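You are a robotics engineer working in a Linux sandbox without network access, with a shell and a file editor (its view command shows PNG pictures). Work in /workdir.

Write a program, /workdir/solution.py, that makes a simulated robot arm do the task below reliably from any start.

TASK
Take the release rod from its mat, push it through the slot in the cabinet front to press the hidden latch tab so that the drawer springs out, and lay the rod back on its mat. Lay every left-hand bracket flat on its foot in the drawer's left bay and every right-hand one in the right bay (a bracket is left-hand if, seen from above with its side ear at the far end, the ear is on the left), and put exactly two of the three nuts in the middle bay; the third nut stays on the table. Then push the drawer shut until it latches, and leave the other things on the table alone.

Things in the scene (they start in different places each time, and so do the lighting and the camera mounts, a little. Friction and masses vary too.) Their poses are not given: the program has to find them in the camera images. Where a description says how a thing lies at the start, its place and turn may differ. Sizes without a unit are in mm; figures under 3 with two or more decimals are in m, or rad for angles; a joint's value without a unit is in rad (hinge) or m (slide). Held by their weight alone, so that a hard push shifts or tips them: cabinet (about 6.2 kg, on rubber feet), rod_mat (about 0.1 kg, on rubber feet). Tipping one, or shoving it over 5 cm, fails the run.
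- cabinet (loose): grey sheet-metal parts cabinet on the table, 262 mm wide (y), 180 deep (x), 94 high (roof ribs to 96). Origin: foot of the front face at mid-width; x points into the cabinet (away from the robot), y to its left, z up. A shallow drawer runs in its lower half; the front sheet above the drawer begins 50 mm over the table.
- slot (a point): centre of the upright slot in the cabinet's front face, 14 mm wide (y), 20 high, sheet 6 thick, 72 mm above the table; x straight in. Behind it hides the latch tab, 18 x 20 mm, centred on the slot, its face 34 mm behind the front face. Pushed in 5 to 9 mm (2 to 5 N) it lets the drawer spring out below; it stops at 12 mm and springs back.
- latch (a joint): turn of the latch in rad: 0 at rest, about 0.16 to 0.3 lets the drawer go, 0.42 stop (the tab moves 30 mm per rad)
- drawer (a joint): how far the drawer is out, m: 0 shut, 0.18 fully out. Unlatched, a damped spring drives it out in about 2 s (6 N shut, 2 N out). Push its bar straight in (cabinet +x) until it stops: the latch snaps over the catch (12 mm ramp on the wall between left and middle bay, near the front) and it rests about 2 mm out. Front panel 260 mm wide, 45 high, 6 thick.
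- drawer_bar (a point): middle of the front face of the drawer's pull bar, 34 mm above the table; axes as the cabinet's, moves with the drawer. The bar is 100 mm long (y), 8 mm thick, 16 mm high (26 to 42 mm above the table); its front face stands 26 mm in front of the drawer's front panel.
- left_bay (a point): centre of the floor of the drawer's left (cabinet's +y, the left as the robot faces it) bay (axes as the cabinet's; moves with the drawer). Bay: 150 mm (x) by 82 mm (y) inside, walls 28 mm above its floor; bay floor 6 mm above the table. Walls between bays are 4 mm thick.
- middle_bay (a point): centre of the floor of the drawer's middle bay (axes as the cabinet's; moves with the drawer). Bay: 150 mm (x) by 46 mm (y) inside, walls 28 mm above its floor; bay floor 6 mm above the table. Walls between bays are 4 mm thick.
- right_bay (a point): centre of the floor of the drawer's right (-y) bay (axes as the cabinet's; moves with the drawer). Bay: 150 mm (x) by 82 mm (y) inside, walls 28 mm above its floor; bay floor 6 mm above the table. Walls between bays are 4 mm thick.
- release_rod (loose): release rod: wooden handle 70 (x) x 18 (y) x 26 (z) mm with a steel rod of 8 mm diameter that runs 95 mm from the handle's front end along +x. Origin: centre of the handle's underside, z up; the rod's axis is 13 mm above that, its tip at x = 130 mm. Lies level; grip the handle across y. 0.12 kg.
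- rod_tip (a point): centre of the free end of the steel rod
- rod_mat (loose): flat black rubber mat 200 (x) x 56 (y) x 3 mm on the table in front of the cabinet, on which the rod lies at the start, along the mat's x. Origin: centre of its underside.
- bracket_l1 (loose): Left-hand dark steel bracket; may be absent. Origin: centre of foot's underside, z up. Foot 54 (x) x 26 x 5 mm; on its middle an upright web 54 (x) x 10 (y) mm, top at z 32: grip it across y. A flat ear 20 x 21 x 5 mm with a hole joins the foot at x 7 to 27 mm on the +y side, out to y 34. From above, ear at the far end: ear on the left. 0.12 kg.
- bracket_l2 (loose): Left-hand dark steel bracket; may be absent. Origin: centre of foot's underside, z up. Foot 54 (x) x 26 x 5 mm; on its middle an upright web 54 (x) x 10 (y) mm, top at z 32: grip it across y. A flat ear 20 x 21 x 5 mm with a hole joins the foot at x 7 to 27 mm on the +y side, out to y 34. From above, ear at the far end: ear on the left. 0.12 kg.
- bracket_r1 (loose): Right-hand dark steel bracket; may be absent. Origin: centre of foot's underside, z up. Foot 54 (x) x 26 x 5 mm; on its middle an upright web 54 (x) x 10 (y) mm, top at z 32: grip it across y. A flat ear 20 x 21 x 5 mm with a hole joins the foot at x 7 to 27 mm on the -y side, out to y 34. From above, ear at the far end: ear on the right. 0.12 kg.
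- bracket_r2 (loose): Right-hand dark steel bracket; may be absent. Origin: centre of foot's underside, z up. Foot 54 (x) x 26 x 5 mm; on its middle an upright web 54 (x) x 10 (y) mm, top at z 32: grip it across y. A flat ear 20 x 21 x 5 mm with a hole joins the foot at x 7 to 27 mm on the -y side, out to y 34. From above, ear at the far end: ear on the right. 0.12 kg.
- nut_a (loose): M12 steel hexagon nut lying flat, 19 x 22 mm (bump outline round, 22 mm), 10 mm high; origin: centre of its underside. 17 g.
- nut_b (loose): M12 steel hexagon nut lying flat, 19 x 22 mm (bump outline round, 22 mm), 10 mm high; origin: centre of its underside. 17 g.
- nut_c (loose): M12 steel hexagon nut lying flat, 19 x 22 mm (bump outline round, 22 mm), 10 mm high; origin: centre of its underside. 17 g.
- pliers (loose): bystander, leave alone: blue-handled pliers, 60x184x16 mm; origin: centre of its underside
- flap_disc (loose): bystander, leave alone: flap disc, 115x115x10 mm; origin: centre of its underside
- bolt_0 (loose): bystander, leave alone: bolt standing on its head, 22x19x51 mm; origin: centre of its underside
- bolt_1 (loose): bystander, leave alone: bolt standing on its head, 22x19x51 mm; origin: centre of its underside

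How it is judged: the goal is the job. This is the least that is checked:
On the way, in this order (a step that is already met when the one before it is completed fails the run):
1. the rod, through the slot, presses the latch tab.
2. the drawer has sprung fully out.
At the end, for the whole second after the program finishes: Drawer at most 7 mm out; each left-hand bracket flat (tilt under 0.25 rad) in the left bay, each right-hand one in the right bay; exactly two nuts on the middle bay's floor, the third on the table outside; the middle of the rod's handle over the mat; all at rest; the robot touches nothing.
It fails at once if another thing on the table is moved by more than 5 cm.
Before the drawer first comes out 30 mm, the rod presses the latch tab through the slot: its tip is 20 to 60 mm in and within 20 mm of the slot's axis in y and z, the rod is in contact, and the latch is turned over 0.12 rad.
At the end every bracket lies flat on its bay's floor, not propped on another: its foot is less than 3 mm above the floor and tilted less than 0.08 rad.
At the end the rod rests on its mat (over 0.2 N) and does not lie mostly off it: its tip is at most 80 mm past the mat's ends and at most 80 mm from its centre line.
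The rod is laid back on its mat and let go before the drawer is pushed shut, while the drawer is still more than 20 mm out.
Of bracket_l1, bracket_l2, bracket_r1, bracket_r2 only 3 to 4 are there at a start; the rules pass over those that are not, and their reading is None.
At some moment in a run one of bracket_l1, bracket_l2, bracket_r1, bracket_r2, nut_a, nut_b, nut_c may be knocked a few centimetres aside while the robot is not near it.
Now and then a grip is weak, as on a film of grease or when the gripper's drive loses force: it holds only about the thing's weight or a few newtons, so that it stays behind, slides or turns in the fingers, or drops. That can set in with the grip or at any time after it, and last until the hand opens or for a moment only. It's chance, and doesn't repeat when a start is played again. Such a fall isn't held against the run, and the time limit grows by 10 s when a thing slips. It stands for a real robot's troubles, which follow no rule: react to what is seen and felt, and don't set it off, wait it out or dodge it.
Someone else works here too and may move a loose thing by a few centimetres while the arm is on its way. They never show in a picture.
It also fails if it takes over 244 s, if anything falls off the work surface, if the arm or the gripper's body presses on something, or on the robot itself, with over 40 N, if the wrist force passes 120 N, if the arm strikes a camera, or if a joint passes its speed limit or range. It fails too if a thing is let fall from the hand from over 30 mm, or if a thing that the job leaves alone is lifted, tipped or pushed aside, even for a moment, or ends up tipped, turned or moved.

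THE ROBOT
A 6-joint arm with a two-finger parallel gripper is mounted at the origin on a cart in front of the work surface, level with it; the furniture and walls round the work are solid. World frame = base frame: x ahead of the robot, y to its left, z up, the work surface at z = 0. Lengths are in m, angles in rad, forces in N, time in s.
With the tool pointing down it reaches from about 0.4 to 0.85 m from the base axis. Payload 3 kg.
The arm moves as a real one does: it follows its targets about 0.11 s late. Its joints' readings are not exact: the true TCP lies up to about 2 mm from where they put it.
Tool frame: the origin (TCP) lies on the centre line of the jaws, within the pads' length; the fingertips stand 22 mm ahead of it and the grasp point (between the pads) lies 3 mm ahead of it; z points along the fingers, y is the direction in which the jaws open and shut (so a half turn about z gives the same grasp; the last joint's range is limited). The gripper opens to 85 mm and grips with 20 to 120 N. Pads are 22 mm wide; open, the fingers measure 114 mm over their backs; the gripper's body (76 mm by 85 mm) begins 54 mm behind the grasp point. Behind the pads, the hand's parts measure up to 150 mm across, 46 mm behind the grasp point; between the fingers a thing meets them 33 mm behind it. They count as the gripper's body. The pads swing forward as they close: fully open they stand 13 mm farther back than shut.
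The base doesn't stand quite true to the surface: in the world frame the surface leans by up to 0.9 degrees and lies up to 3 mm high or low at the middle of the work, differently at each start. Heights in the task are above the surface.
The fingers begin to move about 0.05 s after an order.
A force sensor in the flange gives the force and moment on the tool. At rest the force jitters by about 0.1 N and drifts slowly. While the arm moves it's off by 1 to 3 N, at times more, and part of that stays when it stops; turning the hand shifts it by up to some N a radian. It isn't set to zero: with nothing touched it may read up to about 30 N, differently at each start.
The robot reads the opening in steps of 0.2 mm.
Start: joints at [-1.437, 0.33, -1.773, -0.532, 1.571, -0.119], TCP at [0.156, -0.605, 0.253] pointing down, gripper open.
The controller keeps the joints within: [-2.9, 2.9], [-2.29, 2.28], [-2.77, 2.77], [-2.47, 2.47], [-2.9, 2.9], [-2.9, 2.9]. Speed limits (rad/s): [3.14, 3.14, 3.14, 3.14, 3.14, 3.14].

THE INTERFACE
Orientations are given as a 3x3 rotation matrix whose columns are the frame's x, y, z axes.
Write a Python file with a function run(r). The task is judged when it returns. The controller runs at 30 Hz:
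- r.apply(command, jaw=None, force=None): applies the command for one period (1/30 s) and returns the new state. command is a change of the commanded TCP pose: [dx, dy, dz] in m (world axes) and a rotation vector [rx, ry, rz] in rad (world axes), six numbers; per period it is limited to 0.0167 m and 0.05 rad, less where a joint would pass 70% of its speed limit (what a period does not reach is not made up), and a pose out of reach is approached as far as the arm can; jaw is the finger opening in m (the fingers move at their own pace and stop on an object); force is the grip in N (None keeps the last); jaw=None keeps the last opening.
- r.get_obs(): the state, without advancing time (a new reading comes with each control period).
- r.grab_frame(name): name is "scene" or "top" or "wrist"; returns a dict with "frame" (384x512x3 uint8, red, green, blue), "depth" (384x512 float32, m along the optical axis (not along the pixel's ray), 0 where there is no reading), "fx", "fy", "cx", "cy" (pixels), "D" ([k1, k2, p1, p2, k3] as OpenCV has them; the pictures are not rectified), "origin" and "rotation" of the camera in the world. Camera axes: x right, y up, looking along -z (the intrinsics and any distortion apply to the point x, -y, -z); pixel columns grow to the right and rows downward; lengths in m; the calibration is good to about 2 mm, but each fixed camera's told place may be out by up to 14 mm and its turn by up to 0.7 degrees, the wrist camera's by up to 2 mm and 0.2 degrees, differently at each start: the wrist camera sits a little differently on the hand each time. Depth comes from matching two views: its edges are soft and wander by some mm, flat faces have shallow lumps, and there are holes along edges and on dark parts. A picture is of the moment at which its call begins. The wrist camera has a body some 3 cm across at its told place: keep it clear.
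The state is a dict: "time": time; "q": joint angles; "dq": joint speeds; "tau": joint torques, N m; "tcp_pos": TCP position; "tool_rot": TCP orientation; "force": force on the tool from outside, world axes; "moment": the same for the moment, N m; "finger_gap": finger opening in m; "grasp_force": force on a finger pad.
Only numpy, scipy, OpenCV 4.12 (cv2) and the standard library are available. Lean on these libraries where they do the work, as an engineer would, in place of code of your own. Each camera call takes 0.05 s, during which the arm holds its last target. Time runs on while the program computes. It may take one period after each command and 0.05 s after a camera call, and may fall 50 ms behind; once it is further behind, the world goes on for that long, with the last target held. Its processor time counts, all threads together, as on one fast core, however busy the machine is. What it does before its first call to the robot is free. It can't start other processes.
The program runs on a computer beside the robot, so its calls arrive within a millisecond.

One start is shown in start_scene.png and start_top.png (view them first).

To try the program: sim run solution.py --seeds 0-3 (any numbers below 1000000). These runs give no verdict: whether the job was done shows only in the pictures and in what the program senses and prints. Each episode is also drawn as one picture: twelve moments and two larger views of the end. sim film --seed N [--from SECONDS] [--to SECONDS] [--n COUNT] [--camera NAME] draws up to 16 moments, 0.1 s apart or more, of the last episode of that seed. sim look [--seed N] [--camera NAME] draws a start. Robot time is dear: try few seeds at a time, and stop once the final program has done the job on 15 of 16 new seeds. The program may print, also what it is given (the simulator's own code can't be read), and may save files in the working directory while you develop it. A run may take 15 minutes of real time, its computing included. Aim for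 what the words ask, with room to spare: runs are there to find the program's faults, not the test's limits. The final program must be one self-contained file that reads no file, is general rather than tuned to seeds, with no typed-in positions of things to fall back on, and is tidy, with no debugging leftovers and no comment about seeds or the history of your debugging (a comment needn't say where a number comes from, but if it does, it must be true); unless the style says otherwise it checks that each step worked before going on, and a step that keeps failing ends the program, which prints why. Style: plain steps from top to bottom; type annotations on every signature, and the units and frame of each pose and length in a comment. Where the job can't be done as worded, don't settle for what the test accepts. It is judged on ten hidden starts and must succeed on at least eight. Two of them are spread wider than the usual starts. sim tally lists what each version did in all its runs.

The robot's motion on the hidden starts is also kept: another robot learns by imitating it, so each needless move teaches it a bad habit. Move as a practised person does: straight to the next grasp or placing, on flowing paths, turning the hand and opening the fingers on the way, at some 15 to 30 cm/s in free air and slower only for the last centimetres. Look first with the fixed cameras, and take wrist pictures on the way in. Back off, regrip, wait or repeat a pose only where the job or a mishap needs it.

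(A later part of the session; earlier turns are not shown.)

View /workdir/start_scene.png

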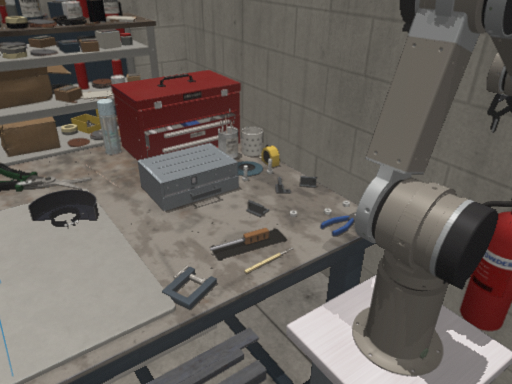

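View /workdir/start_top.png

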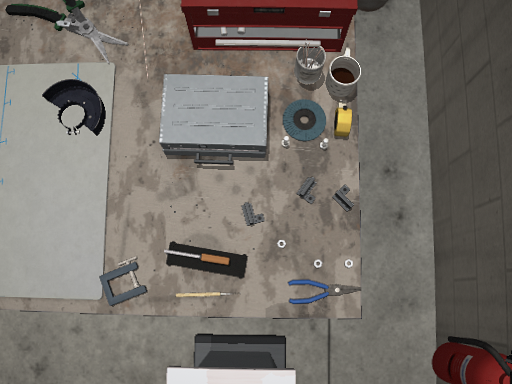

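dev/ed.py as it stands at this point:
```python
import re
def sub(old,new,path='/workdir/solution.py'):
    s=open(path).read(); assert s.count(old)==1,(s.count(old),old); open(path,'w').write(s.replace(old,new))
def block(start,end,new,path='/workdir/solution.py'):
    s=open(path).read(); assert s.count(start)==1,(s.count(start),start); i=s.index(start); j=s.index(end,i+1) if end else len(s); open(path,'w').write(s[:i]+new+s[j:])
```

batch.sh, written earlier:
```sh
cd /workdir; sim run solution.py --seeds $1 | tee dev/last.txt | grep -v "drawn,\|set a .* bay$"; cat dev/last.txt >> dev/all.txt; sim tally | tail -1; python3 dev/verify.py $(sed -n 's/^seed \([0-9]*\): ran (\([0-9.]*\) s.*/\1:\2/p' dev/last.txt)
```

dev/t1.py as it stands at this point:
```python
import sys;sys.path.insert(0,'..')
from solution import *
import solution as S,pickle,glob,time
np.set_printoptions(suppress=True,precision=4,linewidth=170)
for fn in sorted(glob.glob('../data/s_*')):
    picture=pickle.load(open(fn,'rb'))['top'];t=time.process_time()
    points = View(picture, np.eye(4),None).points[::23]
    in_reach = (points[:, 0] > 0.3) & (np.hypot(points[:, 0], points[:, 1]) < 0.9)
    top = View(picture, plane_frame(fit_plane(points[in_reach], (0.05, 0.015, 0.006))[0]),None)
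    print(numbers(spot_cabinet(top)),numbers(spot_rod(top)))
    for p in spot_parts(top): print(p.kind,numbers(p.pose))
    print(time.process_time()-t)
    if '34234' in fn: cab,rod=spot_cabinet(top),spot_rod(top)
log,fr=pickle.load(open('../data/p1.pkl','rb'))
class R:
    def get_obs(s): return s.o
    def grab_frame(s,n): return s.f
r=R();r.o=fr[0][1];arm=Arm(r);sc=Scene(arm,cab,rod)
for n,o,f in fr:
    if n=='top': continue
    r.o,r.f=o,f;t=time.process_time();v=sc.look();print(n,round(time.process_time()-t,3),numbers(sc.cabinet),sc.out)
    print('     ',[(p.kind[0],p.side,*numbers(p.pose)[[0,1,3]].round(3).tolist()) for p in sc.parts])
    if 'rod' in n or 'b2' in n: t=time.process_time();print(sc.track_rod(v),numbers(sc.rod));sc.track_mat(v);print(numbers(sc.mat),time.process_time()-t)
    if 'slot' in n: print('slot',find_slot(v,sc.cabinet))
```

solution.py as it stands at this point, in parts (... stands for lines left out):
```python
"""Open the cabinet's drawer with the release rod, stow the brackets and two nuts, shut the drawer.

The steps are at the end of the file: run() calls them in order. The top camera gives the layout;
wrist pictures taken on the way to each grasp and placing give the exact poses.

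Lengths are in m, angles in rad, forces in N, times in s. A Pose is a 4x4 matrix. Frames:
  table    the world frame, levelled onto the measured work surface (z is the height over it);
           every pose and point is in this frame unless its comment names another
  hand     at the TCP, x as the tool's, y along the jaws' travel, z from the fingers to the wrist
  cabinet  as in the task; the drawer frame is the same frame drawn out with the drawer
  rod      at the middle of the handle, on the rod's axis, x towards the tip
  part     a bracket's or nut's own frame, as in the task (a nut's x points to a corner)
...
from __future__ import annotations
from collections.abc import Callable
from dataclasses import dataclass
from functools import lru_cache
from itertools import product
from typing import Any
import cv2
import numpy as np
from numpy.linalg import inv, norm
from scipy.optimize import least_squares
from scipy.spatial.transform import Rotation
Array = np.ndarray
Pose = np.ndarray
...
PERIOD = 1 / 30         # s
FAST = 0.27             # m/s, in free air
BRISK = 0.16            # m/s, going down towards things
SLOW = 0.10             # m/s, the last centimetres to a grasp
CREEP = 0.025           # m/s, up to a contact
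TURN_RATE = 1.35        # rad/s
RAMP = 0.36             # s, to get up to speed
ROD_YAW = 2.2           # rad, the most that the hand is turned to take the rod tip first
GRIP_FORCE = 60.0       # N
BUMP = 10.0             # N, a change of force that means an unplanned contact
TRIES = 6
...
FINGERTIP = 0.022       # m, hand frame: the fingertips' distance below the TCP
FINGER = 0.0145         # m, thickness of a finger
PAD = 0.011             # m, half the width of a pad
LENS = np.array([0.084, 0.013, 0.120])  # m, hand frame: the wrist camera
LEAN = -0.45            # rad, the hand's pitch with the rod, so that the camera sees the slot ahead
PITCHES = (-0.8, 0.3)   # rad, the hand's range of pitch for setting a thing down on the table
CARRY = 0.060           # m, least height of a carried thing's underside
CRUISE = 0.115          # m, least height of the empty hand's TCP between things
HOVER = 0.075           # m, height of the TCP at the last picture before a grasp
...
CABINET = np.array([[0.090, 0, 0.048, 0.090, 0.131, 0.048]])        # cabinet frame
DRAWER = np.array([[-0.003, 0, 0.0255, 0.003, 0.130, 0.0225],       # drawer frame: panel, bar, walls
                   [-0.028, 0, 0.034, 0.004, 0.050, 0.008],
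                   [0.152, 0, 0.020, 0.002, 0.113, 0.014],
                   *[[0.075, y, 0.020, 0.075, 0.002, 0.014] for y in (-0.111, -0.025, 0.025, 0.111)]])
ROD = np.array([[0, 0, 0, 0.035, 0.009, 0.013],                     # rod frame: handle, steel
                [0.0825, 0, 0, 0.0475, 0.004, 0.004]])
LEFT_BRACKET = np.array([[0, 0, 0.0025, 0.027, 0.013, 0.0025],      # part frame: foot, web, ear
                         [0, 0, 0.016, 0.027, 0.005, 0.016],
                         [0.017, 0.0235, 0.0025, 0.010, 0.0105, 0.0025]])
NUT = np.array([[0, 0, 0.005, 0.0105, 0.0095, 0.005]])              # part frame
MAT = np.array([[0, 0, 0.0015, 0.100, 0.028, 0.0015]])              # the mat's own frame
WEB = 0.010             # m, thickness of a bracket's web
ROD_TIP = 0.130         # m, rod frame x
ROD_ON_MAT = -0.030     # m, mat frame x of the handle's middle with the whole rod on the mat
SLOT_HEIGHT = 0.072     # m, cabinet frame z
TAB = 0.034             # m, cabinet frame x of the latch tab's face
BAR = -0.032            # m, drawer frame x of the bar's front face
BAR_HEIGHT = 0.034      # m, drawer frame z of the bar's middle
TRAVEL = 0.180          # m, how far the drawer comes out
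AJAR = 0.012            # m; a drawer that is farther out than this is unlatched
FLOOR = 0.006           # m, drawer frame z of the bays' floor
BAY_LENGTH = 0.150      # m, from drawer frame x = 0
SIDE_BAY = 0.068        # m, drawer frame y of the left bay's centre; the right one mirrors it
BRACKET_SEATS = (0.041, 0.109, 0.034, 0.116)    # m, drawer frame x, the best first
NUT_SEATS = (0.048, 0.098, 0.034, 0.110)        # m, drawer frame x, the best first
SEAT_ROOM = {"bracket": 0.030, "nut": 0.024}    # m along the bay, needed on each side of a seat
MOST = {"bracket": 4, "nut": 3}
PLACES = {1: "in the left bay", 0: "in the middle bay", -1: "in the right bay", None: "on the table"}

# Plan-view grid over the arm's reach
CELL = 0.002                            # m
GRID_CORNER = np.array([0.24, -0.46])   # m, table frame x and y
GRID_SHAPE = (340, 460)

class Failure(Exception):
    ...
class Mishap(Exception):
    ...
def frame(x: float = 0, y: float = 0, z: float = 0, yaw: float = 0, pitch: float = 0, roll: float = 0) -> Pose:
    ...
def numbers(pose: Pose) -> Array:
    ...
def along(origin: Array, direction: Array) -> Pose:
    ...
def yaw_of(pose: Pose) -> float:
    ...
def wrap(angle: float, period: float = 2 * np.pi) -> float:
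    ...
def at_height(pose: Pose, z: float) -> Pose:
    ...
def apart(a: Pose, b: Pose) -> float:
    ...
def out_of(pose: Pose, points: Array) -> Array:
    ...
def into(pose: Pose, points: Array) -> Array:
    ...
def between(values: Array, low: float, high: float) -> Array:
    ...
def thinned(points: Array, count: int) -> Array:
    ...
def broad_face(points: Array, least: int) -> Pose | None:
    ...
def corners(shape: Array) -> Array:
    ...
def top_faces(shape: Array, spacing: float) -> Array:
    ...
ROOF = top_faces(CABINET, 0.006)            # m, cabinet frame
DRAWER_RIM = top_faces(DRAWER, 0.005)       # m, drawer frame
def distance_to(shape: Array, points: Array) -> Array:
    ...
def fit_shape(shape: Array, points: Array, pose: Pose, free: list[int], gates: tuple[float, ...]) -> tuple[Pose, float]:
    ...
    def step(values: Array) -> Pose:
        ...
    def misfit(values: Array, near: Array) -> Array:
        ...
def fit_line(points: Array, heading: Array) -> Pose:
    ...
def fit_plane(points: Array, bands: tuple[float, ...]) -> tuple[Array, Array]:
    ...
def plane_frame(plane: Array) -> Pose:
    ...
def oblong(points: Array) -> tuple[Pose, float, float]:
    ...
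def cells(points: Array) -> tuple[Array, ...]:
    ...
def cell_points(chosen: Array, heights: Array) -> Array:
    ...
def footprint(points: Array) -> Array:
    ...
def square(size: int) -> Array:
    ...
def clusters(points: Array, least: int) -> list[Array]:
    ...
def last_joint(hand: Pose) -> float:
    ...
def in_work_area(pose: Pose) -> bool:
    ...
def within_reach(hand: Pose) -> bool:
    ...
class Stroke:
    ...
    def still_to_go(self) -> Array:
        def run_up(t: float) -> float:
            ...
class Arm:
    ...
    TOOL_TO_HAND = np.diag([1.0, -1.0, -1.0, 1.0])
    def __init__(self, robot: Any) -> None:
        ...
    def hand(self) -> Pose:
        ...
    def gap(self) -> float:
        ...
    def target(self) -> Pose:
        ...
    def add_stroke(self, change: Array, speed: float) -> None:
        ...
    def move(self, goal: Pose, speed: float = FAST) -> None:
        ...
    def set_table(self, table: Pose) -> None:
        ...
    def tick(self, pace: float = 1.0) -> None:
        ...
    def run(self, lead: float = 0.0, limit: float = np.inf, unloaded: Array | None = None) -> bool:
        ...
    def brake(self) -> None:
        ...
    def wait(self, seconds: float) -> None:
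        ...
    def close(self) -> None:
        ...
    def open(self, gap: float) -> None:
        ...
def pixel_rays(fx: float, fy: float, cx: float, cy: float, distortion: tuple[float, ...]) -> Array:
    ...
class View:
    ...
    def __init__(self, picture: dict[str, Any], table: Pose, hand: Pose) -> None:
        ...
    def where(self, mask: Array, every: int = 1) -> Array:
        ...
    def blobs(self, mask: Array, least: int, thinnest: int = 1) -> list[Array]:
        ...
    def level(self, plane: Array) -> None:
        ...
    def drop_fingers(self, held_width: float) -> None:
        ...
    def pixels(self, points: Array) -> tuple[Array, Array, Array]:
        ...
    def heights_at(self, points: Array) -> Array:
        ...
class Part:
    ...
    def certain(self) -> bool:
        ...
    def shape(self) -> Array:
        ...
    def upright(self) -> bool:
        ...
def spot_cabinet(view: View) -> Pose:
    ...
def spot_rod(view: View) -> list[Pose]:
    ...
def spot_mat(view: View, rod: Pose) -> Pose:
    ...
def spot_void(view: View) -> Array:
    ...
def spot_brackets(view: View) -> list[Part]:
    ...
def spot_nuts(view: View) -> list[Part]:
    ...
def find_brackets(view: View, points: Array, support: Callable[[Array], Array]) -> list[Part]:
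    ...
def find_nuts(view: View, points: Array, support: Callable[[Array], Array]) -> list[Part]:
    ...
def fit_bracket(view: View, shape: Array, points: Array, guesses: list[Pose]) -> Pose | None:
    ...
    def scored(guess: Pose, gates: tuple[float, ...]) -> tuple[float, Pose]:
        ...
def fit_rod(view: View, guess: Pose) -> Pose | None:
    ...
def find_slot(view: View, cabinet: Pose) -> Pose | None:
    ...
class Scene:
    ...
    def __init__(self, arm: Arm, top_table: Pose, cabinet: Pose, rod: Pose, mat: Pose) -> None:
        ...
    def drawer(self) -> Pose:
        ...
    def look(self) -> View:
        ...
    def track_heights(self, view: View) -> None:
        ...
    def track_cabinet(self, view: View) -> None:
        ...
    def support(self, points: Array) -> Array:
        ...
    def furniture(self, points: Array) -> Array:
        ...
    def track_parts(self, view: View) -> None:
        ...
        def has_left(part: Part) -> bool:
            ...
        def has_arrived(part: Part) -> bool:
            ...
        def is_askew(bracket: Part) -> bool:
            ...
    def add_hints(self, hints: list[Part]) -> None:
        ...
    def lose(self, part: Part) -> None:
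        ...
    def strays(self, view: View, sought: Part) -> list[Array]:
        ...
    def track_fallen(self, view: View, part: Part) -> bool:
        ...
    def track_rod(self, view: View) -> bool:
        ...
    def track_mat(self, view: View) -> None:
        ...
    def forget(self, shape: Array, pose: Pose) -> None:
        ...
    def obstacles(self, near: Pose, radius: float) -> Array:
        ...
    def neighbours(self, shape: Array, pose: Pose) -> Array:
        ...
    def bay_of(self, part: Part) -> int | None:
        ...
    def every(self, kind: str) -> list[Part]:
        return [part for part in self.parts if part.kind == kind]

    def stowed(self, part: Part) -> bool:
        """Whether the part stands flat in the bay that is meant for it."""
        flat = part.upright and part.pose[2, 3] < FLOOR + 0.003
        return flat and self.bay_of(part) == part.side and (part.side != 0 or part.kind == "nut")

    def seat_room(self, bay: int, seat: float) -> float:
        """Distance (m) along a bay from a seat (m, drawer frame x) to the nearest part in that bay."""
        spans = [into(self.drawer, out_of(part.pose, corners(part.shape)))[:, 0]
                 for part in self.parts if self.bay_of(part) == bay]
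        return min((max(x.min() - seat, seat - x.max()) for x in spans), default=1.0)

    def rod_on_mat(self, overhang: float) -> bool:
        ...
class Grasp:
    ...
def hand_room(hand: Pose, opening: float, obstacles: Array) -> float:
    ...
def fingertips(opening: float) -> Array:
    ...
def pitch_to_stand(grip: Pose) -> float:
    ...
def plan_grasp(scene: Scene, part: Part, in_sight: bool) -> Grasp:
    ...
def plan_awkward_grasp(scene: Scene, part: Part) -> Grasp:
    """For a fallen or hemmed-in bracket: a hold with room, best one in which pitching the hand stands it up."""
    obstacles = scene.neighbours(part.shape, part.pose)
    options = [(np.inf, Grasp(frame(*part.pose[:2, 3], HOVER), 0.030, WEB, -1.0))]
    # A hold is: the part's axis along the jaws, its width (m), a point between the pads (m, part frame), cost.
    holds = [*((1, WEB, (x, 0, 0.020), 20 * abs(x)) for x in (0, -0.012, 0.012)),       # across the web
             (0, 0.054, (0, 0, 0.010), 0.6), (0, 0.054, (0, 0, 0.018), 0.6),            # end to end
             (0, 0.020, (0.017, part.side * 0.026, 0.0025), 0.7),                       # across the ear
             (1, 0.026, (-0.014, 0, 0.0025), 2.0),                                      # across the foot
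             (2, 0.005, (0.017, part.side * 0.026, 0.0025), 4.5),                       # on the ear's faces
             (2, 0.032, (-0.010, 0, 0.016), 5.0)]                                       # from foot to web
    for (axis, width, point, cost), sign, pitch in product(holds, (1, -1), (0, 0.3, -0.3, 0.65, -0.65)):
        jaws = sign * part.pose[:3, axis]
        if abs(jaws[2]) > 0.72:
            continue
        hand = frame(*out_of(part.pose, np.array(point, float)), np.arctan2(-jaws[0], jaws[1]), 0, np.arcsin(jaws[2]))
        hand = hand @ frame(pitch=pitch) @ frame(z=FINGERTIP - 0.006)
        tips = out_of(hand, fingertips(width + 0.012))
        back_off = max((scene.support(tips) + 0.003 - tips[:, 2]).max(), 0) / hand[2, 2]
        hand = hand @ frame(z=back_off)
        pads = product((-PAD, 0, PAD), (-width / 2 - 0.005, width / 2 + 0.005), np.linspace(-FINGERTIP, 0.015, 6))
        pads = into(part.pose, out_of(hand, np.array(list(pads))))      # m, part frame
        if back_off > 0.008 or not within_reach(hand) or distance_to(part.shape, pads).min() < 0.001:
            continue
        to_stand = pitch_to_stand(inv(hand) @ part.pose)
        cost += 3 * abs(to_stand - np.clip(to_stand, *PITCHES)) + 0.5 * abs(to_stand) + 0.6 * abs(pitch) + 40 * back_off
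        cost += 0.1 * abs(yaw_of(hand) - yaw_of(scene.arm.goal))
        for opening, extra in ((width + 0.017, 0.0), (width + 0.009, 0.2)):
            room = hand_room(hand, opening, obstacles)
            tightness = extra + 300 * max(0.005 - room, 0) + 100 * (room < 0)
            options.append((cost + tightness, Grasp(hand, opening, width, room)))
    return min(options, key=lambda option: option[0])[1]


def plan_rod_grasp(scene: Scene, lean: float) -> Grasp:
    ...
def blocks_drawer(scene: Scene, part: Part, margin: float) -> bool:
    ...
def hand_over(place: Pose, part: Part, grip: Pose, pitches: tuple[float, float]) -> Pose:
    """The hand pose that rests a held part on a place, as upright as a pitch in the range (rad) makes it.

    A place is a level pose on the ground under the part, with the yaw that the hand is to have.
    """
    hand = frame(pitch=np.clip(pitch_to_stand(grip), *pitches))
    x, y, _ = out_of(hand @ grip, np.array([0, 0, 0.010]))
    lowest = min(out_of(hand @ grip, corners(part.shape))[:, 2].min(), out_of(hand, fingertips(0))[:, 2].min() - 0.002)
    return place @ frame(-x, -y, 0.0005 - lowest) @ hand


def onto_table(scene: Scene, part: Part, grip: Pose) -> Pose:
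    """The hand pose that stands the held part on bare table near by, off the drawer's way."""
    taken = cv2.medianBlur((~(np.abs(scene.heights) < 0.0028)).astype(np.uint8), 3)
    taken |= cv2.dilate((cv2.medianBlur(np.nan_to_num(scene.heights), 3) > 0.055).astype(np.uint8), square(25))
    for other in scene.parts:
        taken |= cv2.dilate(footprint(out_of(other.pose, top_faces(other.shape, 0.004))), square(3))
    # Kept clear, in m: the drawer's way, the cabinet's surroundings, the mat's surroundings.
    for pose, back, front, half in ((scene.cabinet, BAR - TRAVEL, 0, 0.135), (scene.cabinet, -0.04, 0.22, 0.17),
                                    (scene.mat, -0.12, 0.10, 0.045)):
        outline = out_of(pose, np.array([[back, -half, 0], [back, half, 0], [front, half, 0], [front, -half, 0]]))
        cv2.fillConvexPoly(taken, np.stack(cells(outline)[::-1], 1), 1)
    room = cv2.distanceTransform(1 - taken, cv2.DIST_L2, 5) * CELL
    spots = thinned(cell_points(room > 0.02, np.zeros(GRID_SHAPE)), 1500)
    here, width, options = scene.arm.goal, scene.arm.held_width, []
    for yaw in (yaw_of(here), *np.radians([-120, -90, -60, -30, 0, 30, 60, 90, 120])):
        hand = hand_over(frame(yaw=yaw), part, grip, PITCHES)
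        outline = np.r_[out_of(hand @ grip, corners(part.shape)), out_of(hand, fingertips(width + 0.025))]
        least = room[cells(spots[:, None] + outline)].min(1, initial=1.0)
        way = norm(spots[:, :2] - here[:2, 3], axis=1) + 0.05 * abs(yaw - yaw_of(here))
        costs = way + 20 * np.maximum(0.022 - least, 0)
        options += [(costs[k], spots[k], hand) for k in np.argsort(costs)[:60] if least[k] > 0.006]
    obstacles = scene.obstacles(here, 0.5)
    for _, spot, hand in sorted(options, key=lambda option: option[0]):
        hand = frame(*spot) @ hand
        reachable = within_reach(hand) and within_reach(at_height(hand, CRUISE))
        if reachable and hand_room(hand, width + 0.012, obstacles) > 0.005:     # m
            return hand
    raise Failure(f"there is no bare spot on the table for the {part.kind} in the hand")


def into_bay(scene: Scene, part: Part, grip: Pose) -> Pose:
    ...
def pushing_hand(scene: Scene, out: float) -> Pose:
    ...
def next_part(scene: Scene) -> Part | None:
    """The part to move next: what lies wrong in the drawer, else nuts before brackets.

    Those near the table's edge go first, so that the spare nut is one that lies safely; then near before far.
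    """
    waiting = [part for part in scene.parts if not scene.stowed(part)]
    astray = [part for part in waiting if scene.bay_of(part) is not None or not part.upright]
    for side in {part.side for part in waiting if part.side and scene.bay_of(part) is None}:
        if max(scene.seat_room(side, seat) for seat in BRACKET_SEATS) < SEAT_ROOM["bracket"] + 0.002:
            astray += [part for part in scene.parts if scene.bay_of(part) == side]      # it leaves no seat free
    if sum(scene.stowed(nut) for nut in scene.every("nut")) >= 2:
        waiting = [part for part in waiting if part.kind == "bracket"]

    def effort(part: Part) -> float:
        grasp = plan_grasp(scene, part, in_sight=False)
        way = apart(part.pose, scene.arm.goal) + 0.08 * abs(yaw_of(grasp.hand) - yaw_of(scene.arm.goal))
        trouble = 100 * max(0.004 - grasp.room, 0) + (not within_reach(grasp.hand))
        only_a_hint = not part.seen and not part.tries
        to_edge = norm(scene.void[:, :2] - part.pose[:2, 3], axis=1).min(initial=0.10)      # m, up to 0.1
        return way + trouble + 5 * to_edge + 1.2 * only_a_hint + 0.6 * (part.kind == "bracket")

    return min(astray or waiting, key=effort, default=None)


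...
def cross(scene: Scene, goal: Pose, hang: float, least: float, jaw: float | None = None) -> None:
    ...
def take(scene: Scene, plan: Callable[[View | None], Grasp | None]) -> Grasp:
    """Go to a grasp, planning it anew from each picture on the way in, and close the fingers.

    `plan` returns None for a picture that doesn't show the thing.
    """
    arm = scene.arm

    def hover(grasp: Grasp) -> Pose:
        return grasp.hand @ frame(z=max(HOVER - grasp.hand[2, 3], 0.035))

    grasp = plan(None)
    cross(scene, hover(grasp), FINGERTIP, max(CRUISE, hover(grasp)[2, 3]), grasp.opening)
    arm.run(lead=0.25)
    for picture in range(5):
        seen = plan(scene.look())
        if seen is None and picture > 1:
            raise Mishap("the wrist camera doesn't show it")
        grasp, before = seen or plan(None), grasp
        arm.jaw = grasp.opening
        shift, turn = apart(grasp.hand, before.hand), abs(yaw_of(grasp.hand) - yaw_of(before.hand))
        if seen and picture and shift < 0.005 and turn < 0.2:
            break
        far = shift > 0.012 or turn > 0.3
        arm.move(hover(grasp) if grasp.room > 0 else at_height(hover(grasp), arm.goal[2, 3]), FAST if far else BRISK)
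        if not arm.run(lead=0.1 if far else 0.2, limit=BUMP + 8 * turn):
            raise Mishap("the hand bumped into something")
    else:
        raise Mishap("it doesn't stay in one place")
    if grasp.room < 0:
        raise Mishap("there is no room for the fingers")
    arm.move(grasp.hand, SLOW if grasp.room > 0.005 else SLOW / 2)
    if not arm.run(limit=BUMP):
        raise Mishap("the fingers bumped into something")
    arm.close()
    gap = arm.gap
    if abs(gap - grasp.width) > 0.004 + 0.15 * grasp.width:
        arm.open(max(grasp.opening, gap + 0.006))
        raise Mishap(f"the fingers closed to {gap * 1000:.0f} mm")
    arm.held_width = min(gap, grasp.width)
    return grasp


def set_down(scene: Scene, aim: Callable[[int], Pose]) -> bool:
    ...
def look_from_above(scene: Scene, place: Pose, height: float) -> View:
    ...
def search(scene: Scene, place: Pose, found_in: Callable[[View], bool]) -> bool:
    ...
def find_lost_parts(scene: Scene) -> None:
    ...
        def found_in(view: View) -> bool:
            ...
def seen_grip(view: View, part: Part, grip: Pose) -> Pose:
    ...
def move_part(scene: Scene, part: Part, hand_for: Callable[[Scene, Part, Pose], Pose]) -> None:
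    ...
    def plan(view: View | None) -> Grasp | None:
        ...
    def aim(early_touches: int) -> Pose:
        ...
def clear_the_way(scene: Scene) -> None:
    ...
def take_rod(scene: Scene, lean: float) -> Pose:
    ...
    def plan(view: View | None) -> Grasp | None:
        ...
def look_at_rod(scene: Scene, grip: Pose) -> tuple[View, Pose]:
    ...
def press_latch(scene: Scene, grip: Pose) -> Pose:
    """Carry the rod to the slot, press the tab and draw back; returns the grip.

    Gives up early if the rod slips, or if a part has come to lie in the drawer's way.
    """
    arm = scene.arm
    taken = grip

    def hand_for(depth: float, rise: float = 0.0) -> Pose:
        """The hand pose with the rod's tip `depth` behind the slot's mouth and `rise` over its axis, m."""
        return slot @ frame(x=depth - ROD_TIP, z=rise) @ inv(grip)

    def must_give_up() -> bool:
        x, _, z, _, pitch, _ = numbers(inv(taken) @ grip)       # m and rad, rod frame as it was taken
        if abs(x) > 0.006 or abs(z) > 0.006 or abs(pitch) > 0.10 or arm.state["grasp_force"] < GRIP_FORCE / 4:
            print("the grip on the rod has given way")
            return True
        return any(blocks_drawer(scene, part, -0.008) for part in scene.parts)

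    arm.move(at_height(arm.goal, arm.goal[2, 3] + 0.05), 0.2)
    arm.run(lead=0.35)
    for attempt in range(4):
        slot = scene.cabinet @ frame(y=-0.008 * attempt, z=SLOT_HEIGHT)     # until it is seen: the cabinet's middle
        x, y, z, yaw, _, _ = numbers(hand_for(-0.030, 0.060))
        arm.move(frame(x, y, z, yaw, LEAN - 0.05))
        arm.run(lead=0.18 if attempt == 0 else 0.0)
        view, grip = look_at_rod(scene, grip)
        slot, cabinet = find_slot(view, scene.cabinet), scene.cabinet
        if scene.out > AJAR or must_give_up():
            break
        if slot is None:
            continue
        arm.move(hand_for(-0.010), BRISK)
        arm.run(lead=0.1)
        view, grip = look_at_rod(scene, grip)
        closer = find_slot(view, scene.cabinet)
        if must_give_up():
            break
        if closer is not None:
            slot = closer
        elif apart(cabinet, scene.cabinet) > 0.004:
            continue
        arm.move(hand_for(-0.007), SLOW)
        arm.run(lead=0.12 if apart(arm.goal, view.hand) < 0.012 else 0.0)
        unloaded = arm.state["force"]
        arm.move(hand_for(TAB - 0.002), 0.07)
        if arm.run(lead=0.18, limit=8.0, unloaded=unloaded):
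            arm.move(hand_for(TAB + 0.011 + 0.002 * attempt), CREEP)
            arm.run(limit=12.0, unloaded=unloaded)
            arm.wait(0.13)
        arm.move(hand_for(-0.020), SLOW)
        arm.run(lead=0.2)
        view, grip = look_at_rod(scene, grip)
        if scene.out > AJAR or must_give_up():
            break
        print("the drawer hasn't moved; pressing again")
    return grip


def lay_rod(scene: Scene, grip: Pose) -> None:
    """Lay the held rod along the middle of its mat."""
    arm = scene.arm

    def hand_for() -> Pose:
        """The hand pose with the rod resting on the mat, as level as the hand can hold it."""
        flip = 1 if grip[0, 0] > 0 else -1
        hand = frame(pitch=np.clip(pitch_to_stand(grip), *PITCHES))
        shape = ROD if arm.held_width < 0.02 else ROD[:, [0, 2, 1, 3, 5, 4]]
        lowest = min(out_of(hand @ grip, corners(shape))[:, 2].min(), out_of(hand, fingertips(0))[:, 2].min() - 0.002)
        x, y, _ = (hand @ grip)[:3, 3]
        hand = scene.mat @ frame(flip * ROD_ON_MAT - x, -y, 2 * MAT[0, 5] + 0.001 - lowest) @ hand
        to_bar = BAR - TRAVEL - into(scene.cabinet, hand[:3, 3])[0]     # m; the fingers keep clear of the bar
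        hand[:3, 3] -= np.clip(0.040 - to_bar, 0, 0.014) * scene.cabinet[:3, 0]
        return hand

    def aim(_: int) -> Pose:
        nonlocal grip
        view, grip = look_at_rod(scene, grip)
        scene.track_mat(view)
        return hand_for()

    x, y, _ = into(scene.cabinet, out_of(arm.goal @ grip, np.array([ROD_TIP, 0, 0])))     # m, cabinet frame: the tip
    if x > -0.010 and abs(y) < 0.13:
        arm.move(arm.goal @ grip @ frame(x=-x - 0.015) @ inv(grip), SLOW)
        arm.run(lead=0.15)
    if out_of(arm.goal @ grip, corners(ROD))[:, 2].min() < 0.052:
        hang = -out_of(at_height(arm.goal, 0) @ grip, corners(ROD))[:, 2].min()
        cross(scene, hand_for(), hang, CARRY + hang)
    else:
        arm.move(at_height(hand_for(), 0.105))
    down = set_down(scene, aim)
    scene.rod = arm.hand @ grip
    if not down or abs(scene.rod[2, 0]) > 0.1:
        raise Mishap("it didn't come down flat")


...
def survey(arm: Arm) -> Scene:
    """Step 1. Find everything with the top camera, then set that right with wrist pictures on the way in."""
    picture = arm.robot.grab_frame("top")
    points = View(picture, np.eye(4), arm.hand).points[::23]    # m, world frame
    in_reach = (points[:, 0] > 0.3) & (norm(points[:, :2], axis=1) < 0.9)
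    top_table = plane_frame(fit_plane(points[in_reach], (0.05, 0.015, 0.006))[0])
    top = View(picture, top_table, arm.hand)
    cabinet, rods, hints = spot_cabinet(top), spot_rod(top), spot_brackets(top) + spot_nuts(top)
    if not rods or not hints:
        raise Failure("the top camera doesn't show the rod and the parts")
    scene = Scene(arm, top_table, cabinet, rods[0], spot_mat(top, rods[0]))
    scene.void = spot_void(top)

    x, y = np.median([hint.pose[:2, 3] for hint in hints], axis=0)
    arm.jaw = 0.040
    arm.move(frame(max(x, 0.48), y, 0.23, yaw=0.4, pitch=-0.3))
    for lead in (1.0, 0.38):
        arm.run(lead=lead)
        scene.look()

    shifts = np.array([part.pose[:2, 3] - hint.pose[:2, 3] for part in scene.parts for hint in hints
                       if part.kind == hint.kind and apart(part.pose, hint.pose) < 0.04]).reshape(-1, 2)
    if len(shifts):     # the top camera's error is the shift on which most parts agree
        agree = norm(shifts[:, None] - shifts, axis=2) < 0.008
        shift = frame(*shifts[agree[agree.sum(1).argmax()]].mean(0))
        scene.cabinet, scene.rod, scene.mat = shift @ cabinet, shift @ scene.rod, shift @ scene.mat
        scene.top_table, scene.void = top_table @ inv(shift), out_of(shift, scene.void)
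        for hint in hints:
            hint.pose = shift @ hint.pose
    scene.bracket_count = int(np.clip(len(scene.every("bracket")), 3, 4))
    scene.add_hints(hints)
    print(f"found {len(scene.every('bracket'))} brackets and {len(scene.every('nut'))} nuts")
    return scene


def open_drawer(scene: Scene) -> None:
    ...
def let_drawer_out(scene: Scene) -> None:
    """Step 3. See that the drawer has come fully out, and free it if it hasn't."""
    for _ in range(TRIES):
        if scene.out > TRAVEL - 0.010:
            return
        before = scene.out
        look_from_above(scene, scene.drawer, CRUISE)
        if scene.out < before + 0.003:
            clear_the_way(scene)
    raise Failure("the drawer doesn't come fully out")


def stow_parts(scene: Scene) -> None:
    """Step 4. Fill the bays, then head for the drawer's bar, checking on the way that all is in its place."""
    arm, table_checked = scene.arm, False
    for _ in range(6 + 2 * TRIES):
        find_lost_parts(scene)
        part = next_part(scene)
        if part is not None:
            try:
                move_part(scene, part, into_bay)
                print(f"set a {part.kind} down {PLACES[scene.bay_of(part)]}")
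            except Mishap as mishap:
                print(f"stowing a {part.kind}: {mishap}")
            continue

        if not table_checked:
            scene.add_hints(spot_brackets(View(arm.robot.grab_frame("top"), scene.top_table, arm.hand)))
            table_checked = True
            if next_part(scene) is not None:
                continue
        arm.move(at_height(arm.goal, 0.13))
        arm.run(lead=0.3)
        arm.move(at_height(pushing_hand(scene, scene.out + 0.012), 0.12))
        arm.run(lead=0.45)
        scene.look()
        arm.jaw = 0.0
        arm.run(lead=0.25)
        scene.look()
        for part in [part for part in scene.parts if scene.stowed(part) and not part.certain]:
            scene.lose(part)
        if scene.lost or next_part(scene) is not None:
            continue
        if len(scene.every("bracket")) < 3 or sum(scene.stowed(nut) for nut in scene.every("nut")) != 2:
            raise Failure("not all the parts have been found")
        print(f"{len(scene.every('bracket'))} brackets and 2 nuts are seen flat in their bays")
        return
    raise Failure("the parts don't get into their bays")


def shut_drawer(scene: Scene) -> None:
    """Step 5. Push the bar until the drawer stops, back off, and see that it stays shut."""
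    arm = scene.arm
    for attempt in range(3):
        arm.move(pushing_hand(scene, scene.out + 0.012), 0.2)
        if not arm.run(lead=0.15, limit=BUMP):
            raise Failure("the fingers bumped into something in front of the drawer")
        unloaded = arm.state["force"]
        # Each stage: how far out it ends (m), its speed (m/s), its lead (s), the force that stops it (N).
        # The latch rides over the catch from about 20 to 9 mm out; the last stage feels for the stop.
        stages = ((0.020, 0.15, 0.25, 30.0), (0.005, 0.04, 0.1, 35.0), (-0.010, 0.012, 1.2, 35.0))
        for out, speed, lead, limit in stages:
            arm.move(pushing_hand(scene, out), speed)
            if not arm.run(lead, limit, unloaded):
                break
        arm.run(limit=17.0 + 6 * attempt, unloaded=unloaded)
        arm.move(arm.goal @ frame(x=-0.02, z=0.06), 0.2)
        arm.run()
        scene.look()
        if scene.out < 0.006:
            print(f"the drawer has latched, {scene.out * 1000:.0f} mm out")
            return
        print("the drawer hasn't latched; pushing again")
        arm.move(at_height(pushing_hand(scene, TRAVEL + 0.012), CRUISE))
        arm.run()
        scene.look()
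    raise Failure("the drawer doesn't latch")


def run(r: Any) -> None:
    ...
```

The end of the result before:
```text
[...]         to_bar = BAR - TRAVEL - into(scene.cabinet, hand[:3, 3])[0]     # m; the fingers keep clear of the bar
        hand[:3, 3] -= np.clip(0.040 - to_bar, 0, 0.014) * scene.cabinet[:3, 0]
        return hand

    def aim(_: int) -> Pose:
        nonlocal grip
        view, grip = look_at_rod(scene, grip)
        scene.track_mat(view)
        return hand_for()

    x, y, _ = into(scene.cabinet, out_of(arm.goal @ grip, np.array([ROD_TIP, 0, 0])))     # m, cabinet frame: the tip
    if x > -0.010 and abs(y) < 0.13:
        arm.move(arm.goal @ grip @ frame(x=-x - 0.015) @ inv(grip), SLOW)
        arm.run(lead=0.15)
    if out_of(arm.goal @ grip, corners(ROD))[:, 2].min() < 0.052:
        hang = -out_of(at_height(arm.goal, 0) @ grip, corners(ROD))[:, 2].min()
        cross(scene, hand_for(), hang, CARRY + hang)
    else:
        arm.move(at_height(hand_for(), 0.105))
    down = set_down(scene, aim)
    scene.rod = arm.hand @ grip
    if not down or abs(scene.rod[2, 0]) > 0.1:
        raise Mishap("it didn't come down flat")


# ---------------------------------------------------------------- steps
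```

```bash
cd /workdir/dev && cat > e23.py <<'E'
from ed import *
sub("trouble = 100 * max(0.004 - grasp.room, 0)","trouble = 100 * max(0.006 - grasp.room, 0)")
sub('''    def seat_room(''','''    def nuts_stowed(self) -> int:
        return sum(self.stowed(nut) for nut in self.every("nut"))

    def seat_room(''')
sub('''    if sum(scene.stowed(nut) for nut in scene.every("nut")) >= 2:''','''    if scene.nuts_stowed() >= 2:''')
sub('''sum(scene.stowed(nut) for nut in scene.every("nut")) != 2:''','''scene.nuts_stowed() != 2:''')
sub('''                move_part(scene, part, into_bay)
''','''                spare = part.kind == "nut" and scene.nuts_stowed() >= 2
                move_part(scene, part, onto_table if spare else into_bay)
''')
sub('''        arm.move(arm.goal @ frame(x=-0.02, z=0.06), 0.2)
        arm.run()
''','''        arm.move(arm.goal @ frame(x=-0.02, z=0.06), 0.2)    # m, hand frame: off the bar and up
        arm.run()
        arm.wait(0.13)
''')
sub("        if scene.out < 0.006:\n","        if scene.out < 0.006:       # m\n")
sub("        arm.move(pushing_hand(scene, scene.out + 0.012), 0.2)\n","        arm.move(pushing_hand(scene, scene.out + 0.012), 0.2)       # m: a little short of the bar\n")
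sub("        arm.move(at_height(arm.goal, 0.13))\n","        arm.move(at_height(arm.goal, 0.13))     # m, high enough to see the whole drawer\n")
sub("        if scene.out > TRAVEL - 0.010:\n","        if scene.out > TRAVEL - 0.010:      # m\n")
sub("    x, y = np.median([hint.pose[:2, 3] for hint in hints], axis=0)\n    arm.jaw = 0.040\n    arm.move(frame(max(x, 0.48), y, 0.23, yaw=0.4, pitch=-0.3))\n    for lead in (1.0, 0.38):\n",
    "    x, y = np.median([hint.pose[:2, 3] for hint in hints], axis=0)      # m, the middle of the parts\n    arm.jaw = 0.040                                                     # m\n    arm.move(frame(max(x, 0.48), y, 0.23, yaw=0.4, pitch=-0.3))         # m and rad: over them, within easy reach\n    for lead in (1.0, 0.38):                                            # s before the hand gets there\n")
sub("    arm.move(at_height(arm.goal, arm.goal[2, 3] + 0.05), 0.2)\n","    arm.move(at_height(arm.goal, arm.goal[2, 3] + 0.05), 0.2)       # m: up off the mat\n")
sub("        arm.move(at_height(hand_for(), 0.105))\n","        arm.move(at_height(hand_for(), 0.105))      # m, over the open drawer\n")
sub("        x, y, _ = (hand @ grip)[:3, 3]\n","        x, y, _ = (hand @ grip)[:3, 3]      # m, the handle from the TCP, mat frame axes\n")
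sub("    x, y, _ = out_of(hand @ grip, np.array([0, 0, 0.010]))\n","    x, y, _ = out_of(hand @ grip, np.array([0, 0, 0.010]))      # m, the part's middle from the TCP, the place's axes\n")
sub("        tips = out_of(hand, fingertips(width + 0.012))\n","        tips = out_of(hand, fingertips(width + 0.012))      # m; the hand backs off until they clear the ground\n")
sub("    room = cv2.distanceTransform(1 - taken, cv2.DIST_L2, 5) * CELL\n","    room = cv2.distanceTransform(1 - taken, cv2.DIST_L2, 5) * CELL      # m, from each cell to the nearest taken one\n")
sub('''        return grasp.hand @ frame(z=max(HOVER - grasp.hand[2, 3], 0.035))
''','''        return grasp.hand @ frame(z=max(HOVER - grasp.hand[2, 3], 0.035))       # m, back along the hand's z
''')
sub('''        far = shift > 0.012 or turn > 0.3
''','''        far = shift > 0.012 or turn > 0.3       # m, rad
''')
sub('''        if seen and picture and shift < 0.005 and turn < 0.2:
''','''        if seen and picture and shift < 0.005 and turn < 0.2:       # m, rad
''')
sub('''    if abs(gap - grasp.width) > 0.004 + 0.15 * grasp.width:
''','''    if abs(gap - grasp.width) > 0.004 + 0.15 * grasp.width:     # m
''')
sub('''MOST = {"bracket": 4, "nut": 3}
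''','''MOST = {"bracket": 4, "nut": 3}                 # how many there can be
''')
sub('''TRIES = 6
''','''TRIES = 6               # before a step is given up
''')
sub('''Lengths are in m, angles in rad, forces in N, times in s. A Pose''','''All lengths are in m, angles in rad, speeds in m/s, forces in N, times in s. A Pose''')
sub(''' A Pose is a 4x4 matrix. Frames:''','''
A Pose is a 4x4 matrix; in `a @ frame(...)` the numbers are in the frame of `a`. Frames:''')
E
python3 e23.py; awk 'length>120 {print NR": "$0}' ../solution.py; grep -n -i "seed\|debug\|todo" ../solution.py; cd ..; python3 -c "import solution"; bash dev/batch.sh 300-303
```

View /workdir/m.png

```text
seed 300: ran (52.93 s, 0.3 s of it while the program computed)
  peaks (forces smoothed over 0.04 s; joint_speed as a share of its limit): {'wrist_N': 27.29, 'joint_speed': 0.58}; upsets: ['cabinet was moved 15 mm at 6.7 s']
  printed:
    found 4 brackets and 3 nuts
    the drawer is open and the rod is back on its mat
    4 brackets and 2 nuts are seen flat in their bays
    the drawer has latched, 3 mm out
    done
seed 301: ran (60.54 s, 0.17 s of it while the program computed)
  peaks (forces smoothed over 0.04 s; joint_speed as a share of its limit): {'wrist_N': 28.79, 'joint_speed': 0.54}; upsets: ['cabinet was moved 23 mm at 3.5 s']
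  printed:
    found 4 brackets and 3 nuts
    moved a bracket out of the drawer's way
    moved a bracket out of the drawer's way
    the drawer is open and the rod is back on its mat
    4 brackets and 2 nuts are seen flat in their bays
    the drawer has latched, 2 mm out
    done
seed 302: ran (61.38 s, 0.31 s of it while the program computed)
  peaks (forces smoothed over 0.04 s; joint_speed as a share of its limit): {'wrist_N': 25.41, 'joint_speed': 0.55}; upsets: ['cabinet was moved 35 mm at 4.2 s']
  printed:
    found 4 brackets and 3 nuts
    moved a bracket out of the drawer's way
    the drawer is open and the rod is back on its mat
    stowing a bracket: it slipped out of the fingers
    4 brackets and 2 nuts are seen flat in their bays
    the drawer has latched, 2 mm out
    done
seed 303: ran (56.48 s, 0.29 s of it while the program computed)
  peaks (forces smoothed over 0.04 s; joint_speed as a share of its limit): {'wrist_N': 29.65, 'joint_speed': 0.53}; upsets: ['nut_b knocked at 48.5 s']
  printed:
    found 4 brackets and 3 nuts
    moved a bracket out of the drawer's way
    the drawer is open and the rod is back on its mat
    4 brackets and 2 nuts are seen flat in their bays
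    the drawer has latched, 2 mm out
    done
4 run
version 17, solution.py as it stands: 4 runs, on seeds 300-303; peak wrist force 30 N, highest fall 0 mm, largest shift of a thing to be left alone 0 mm
```

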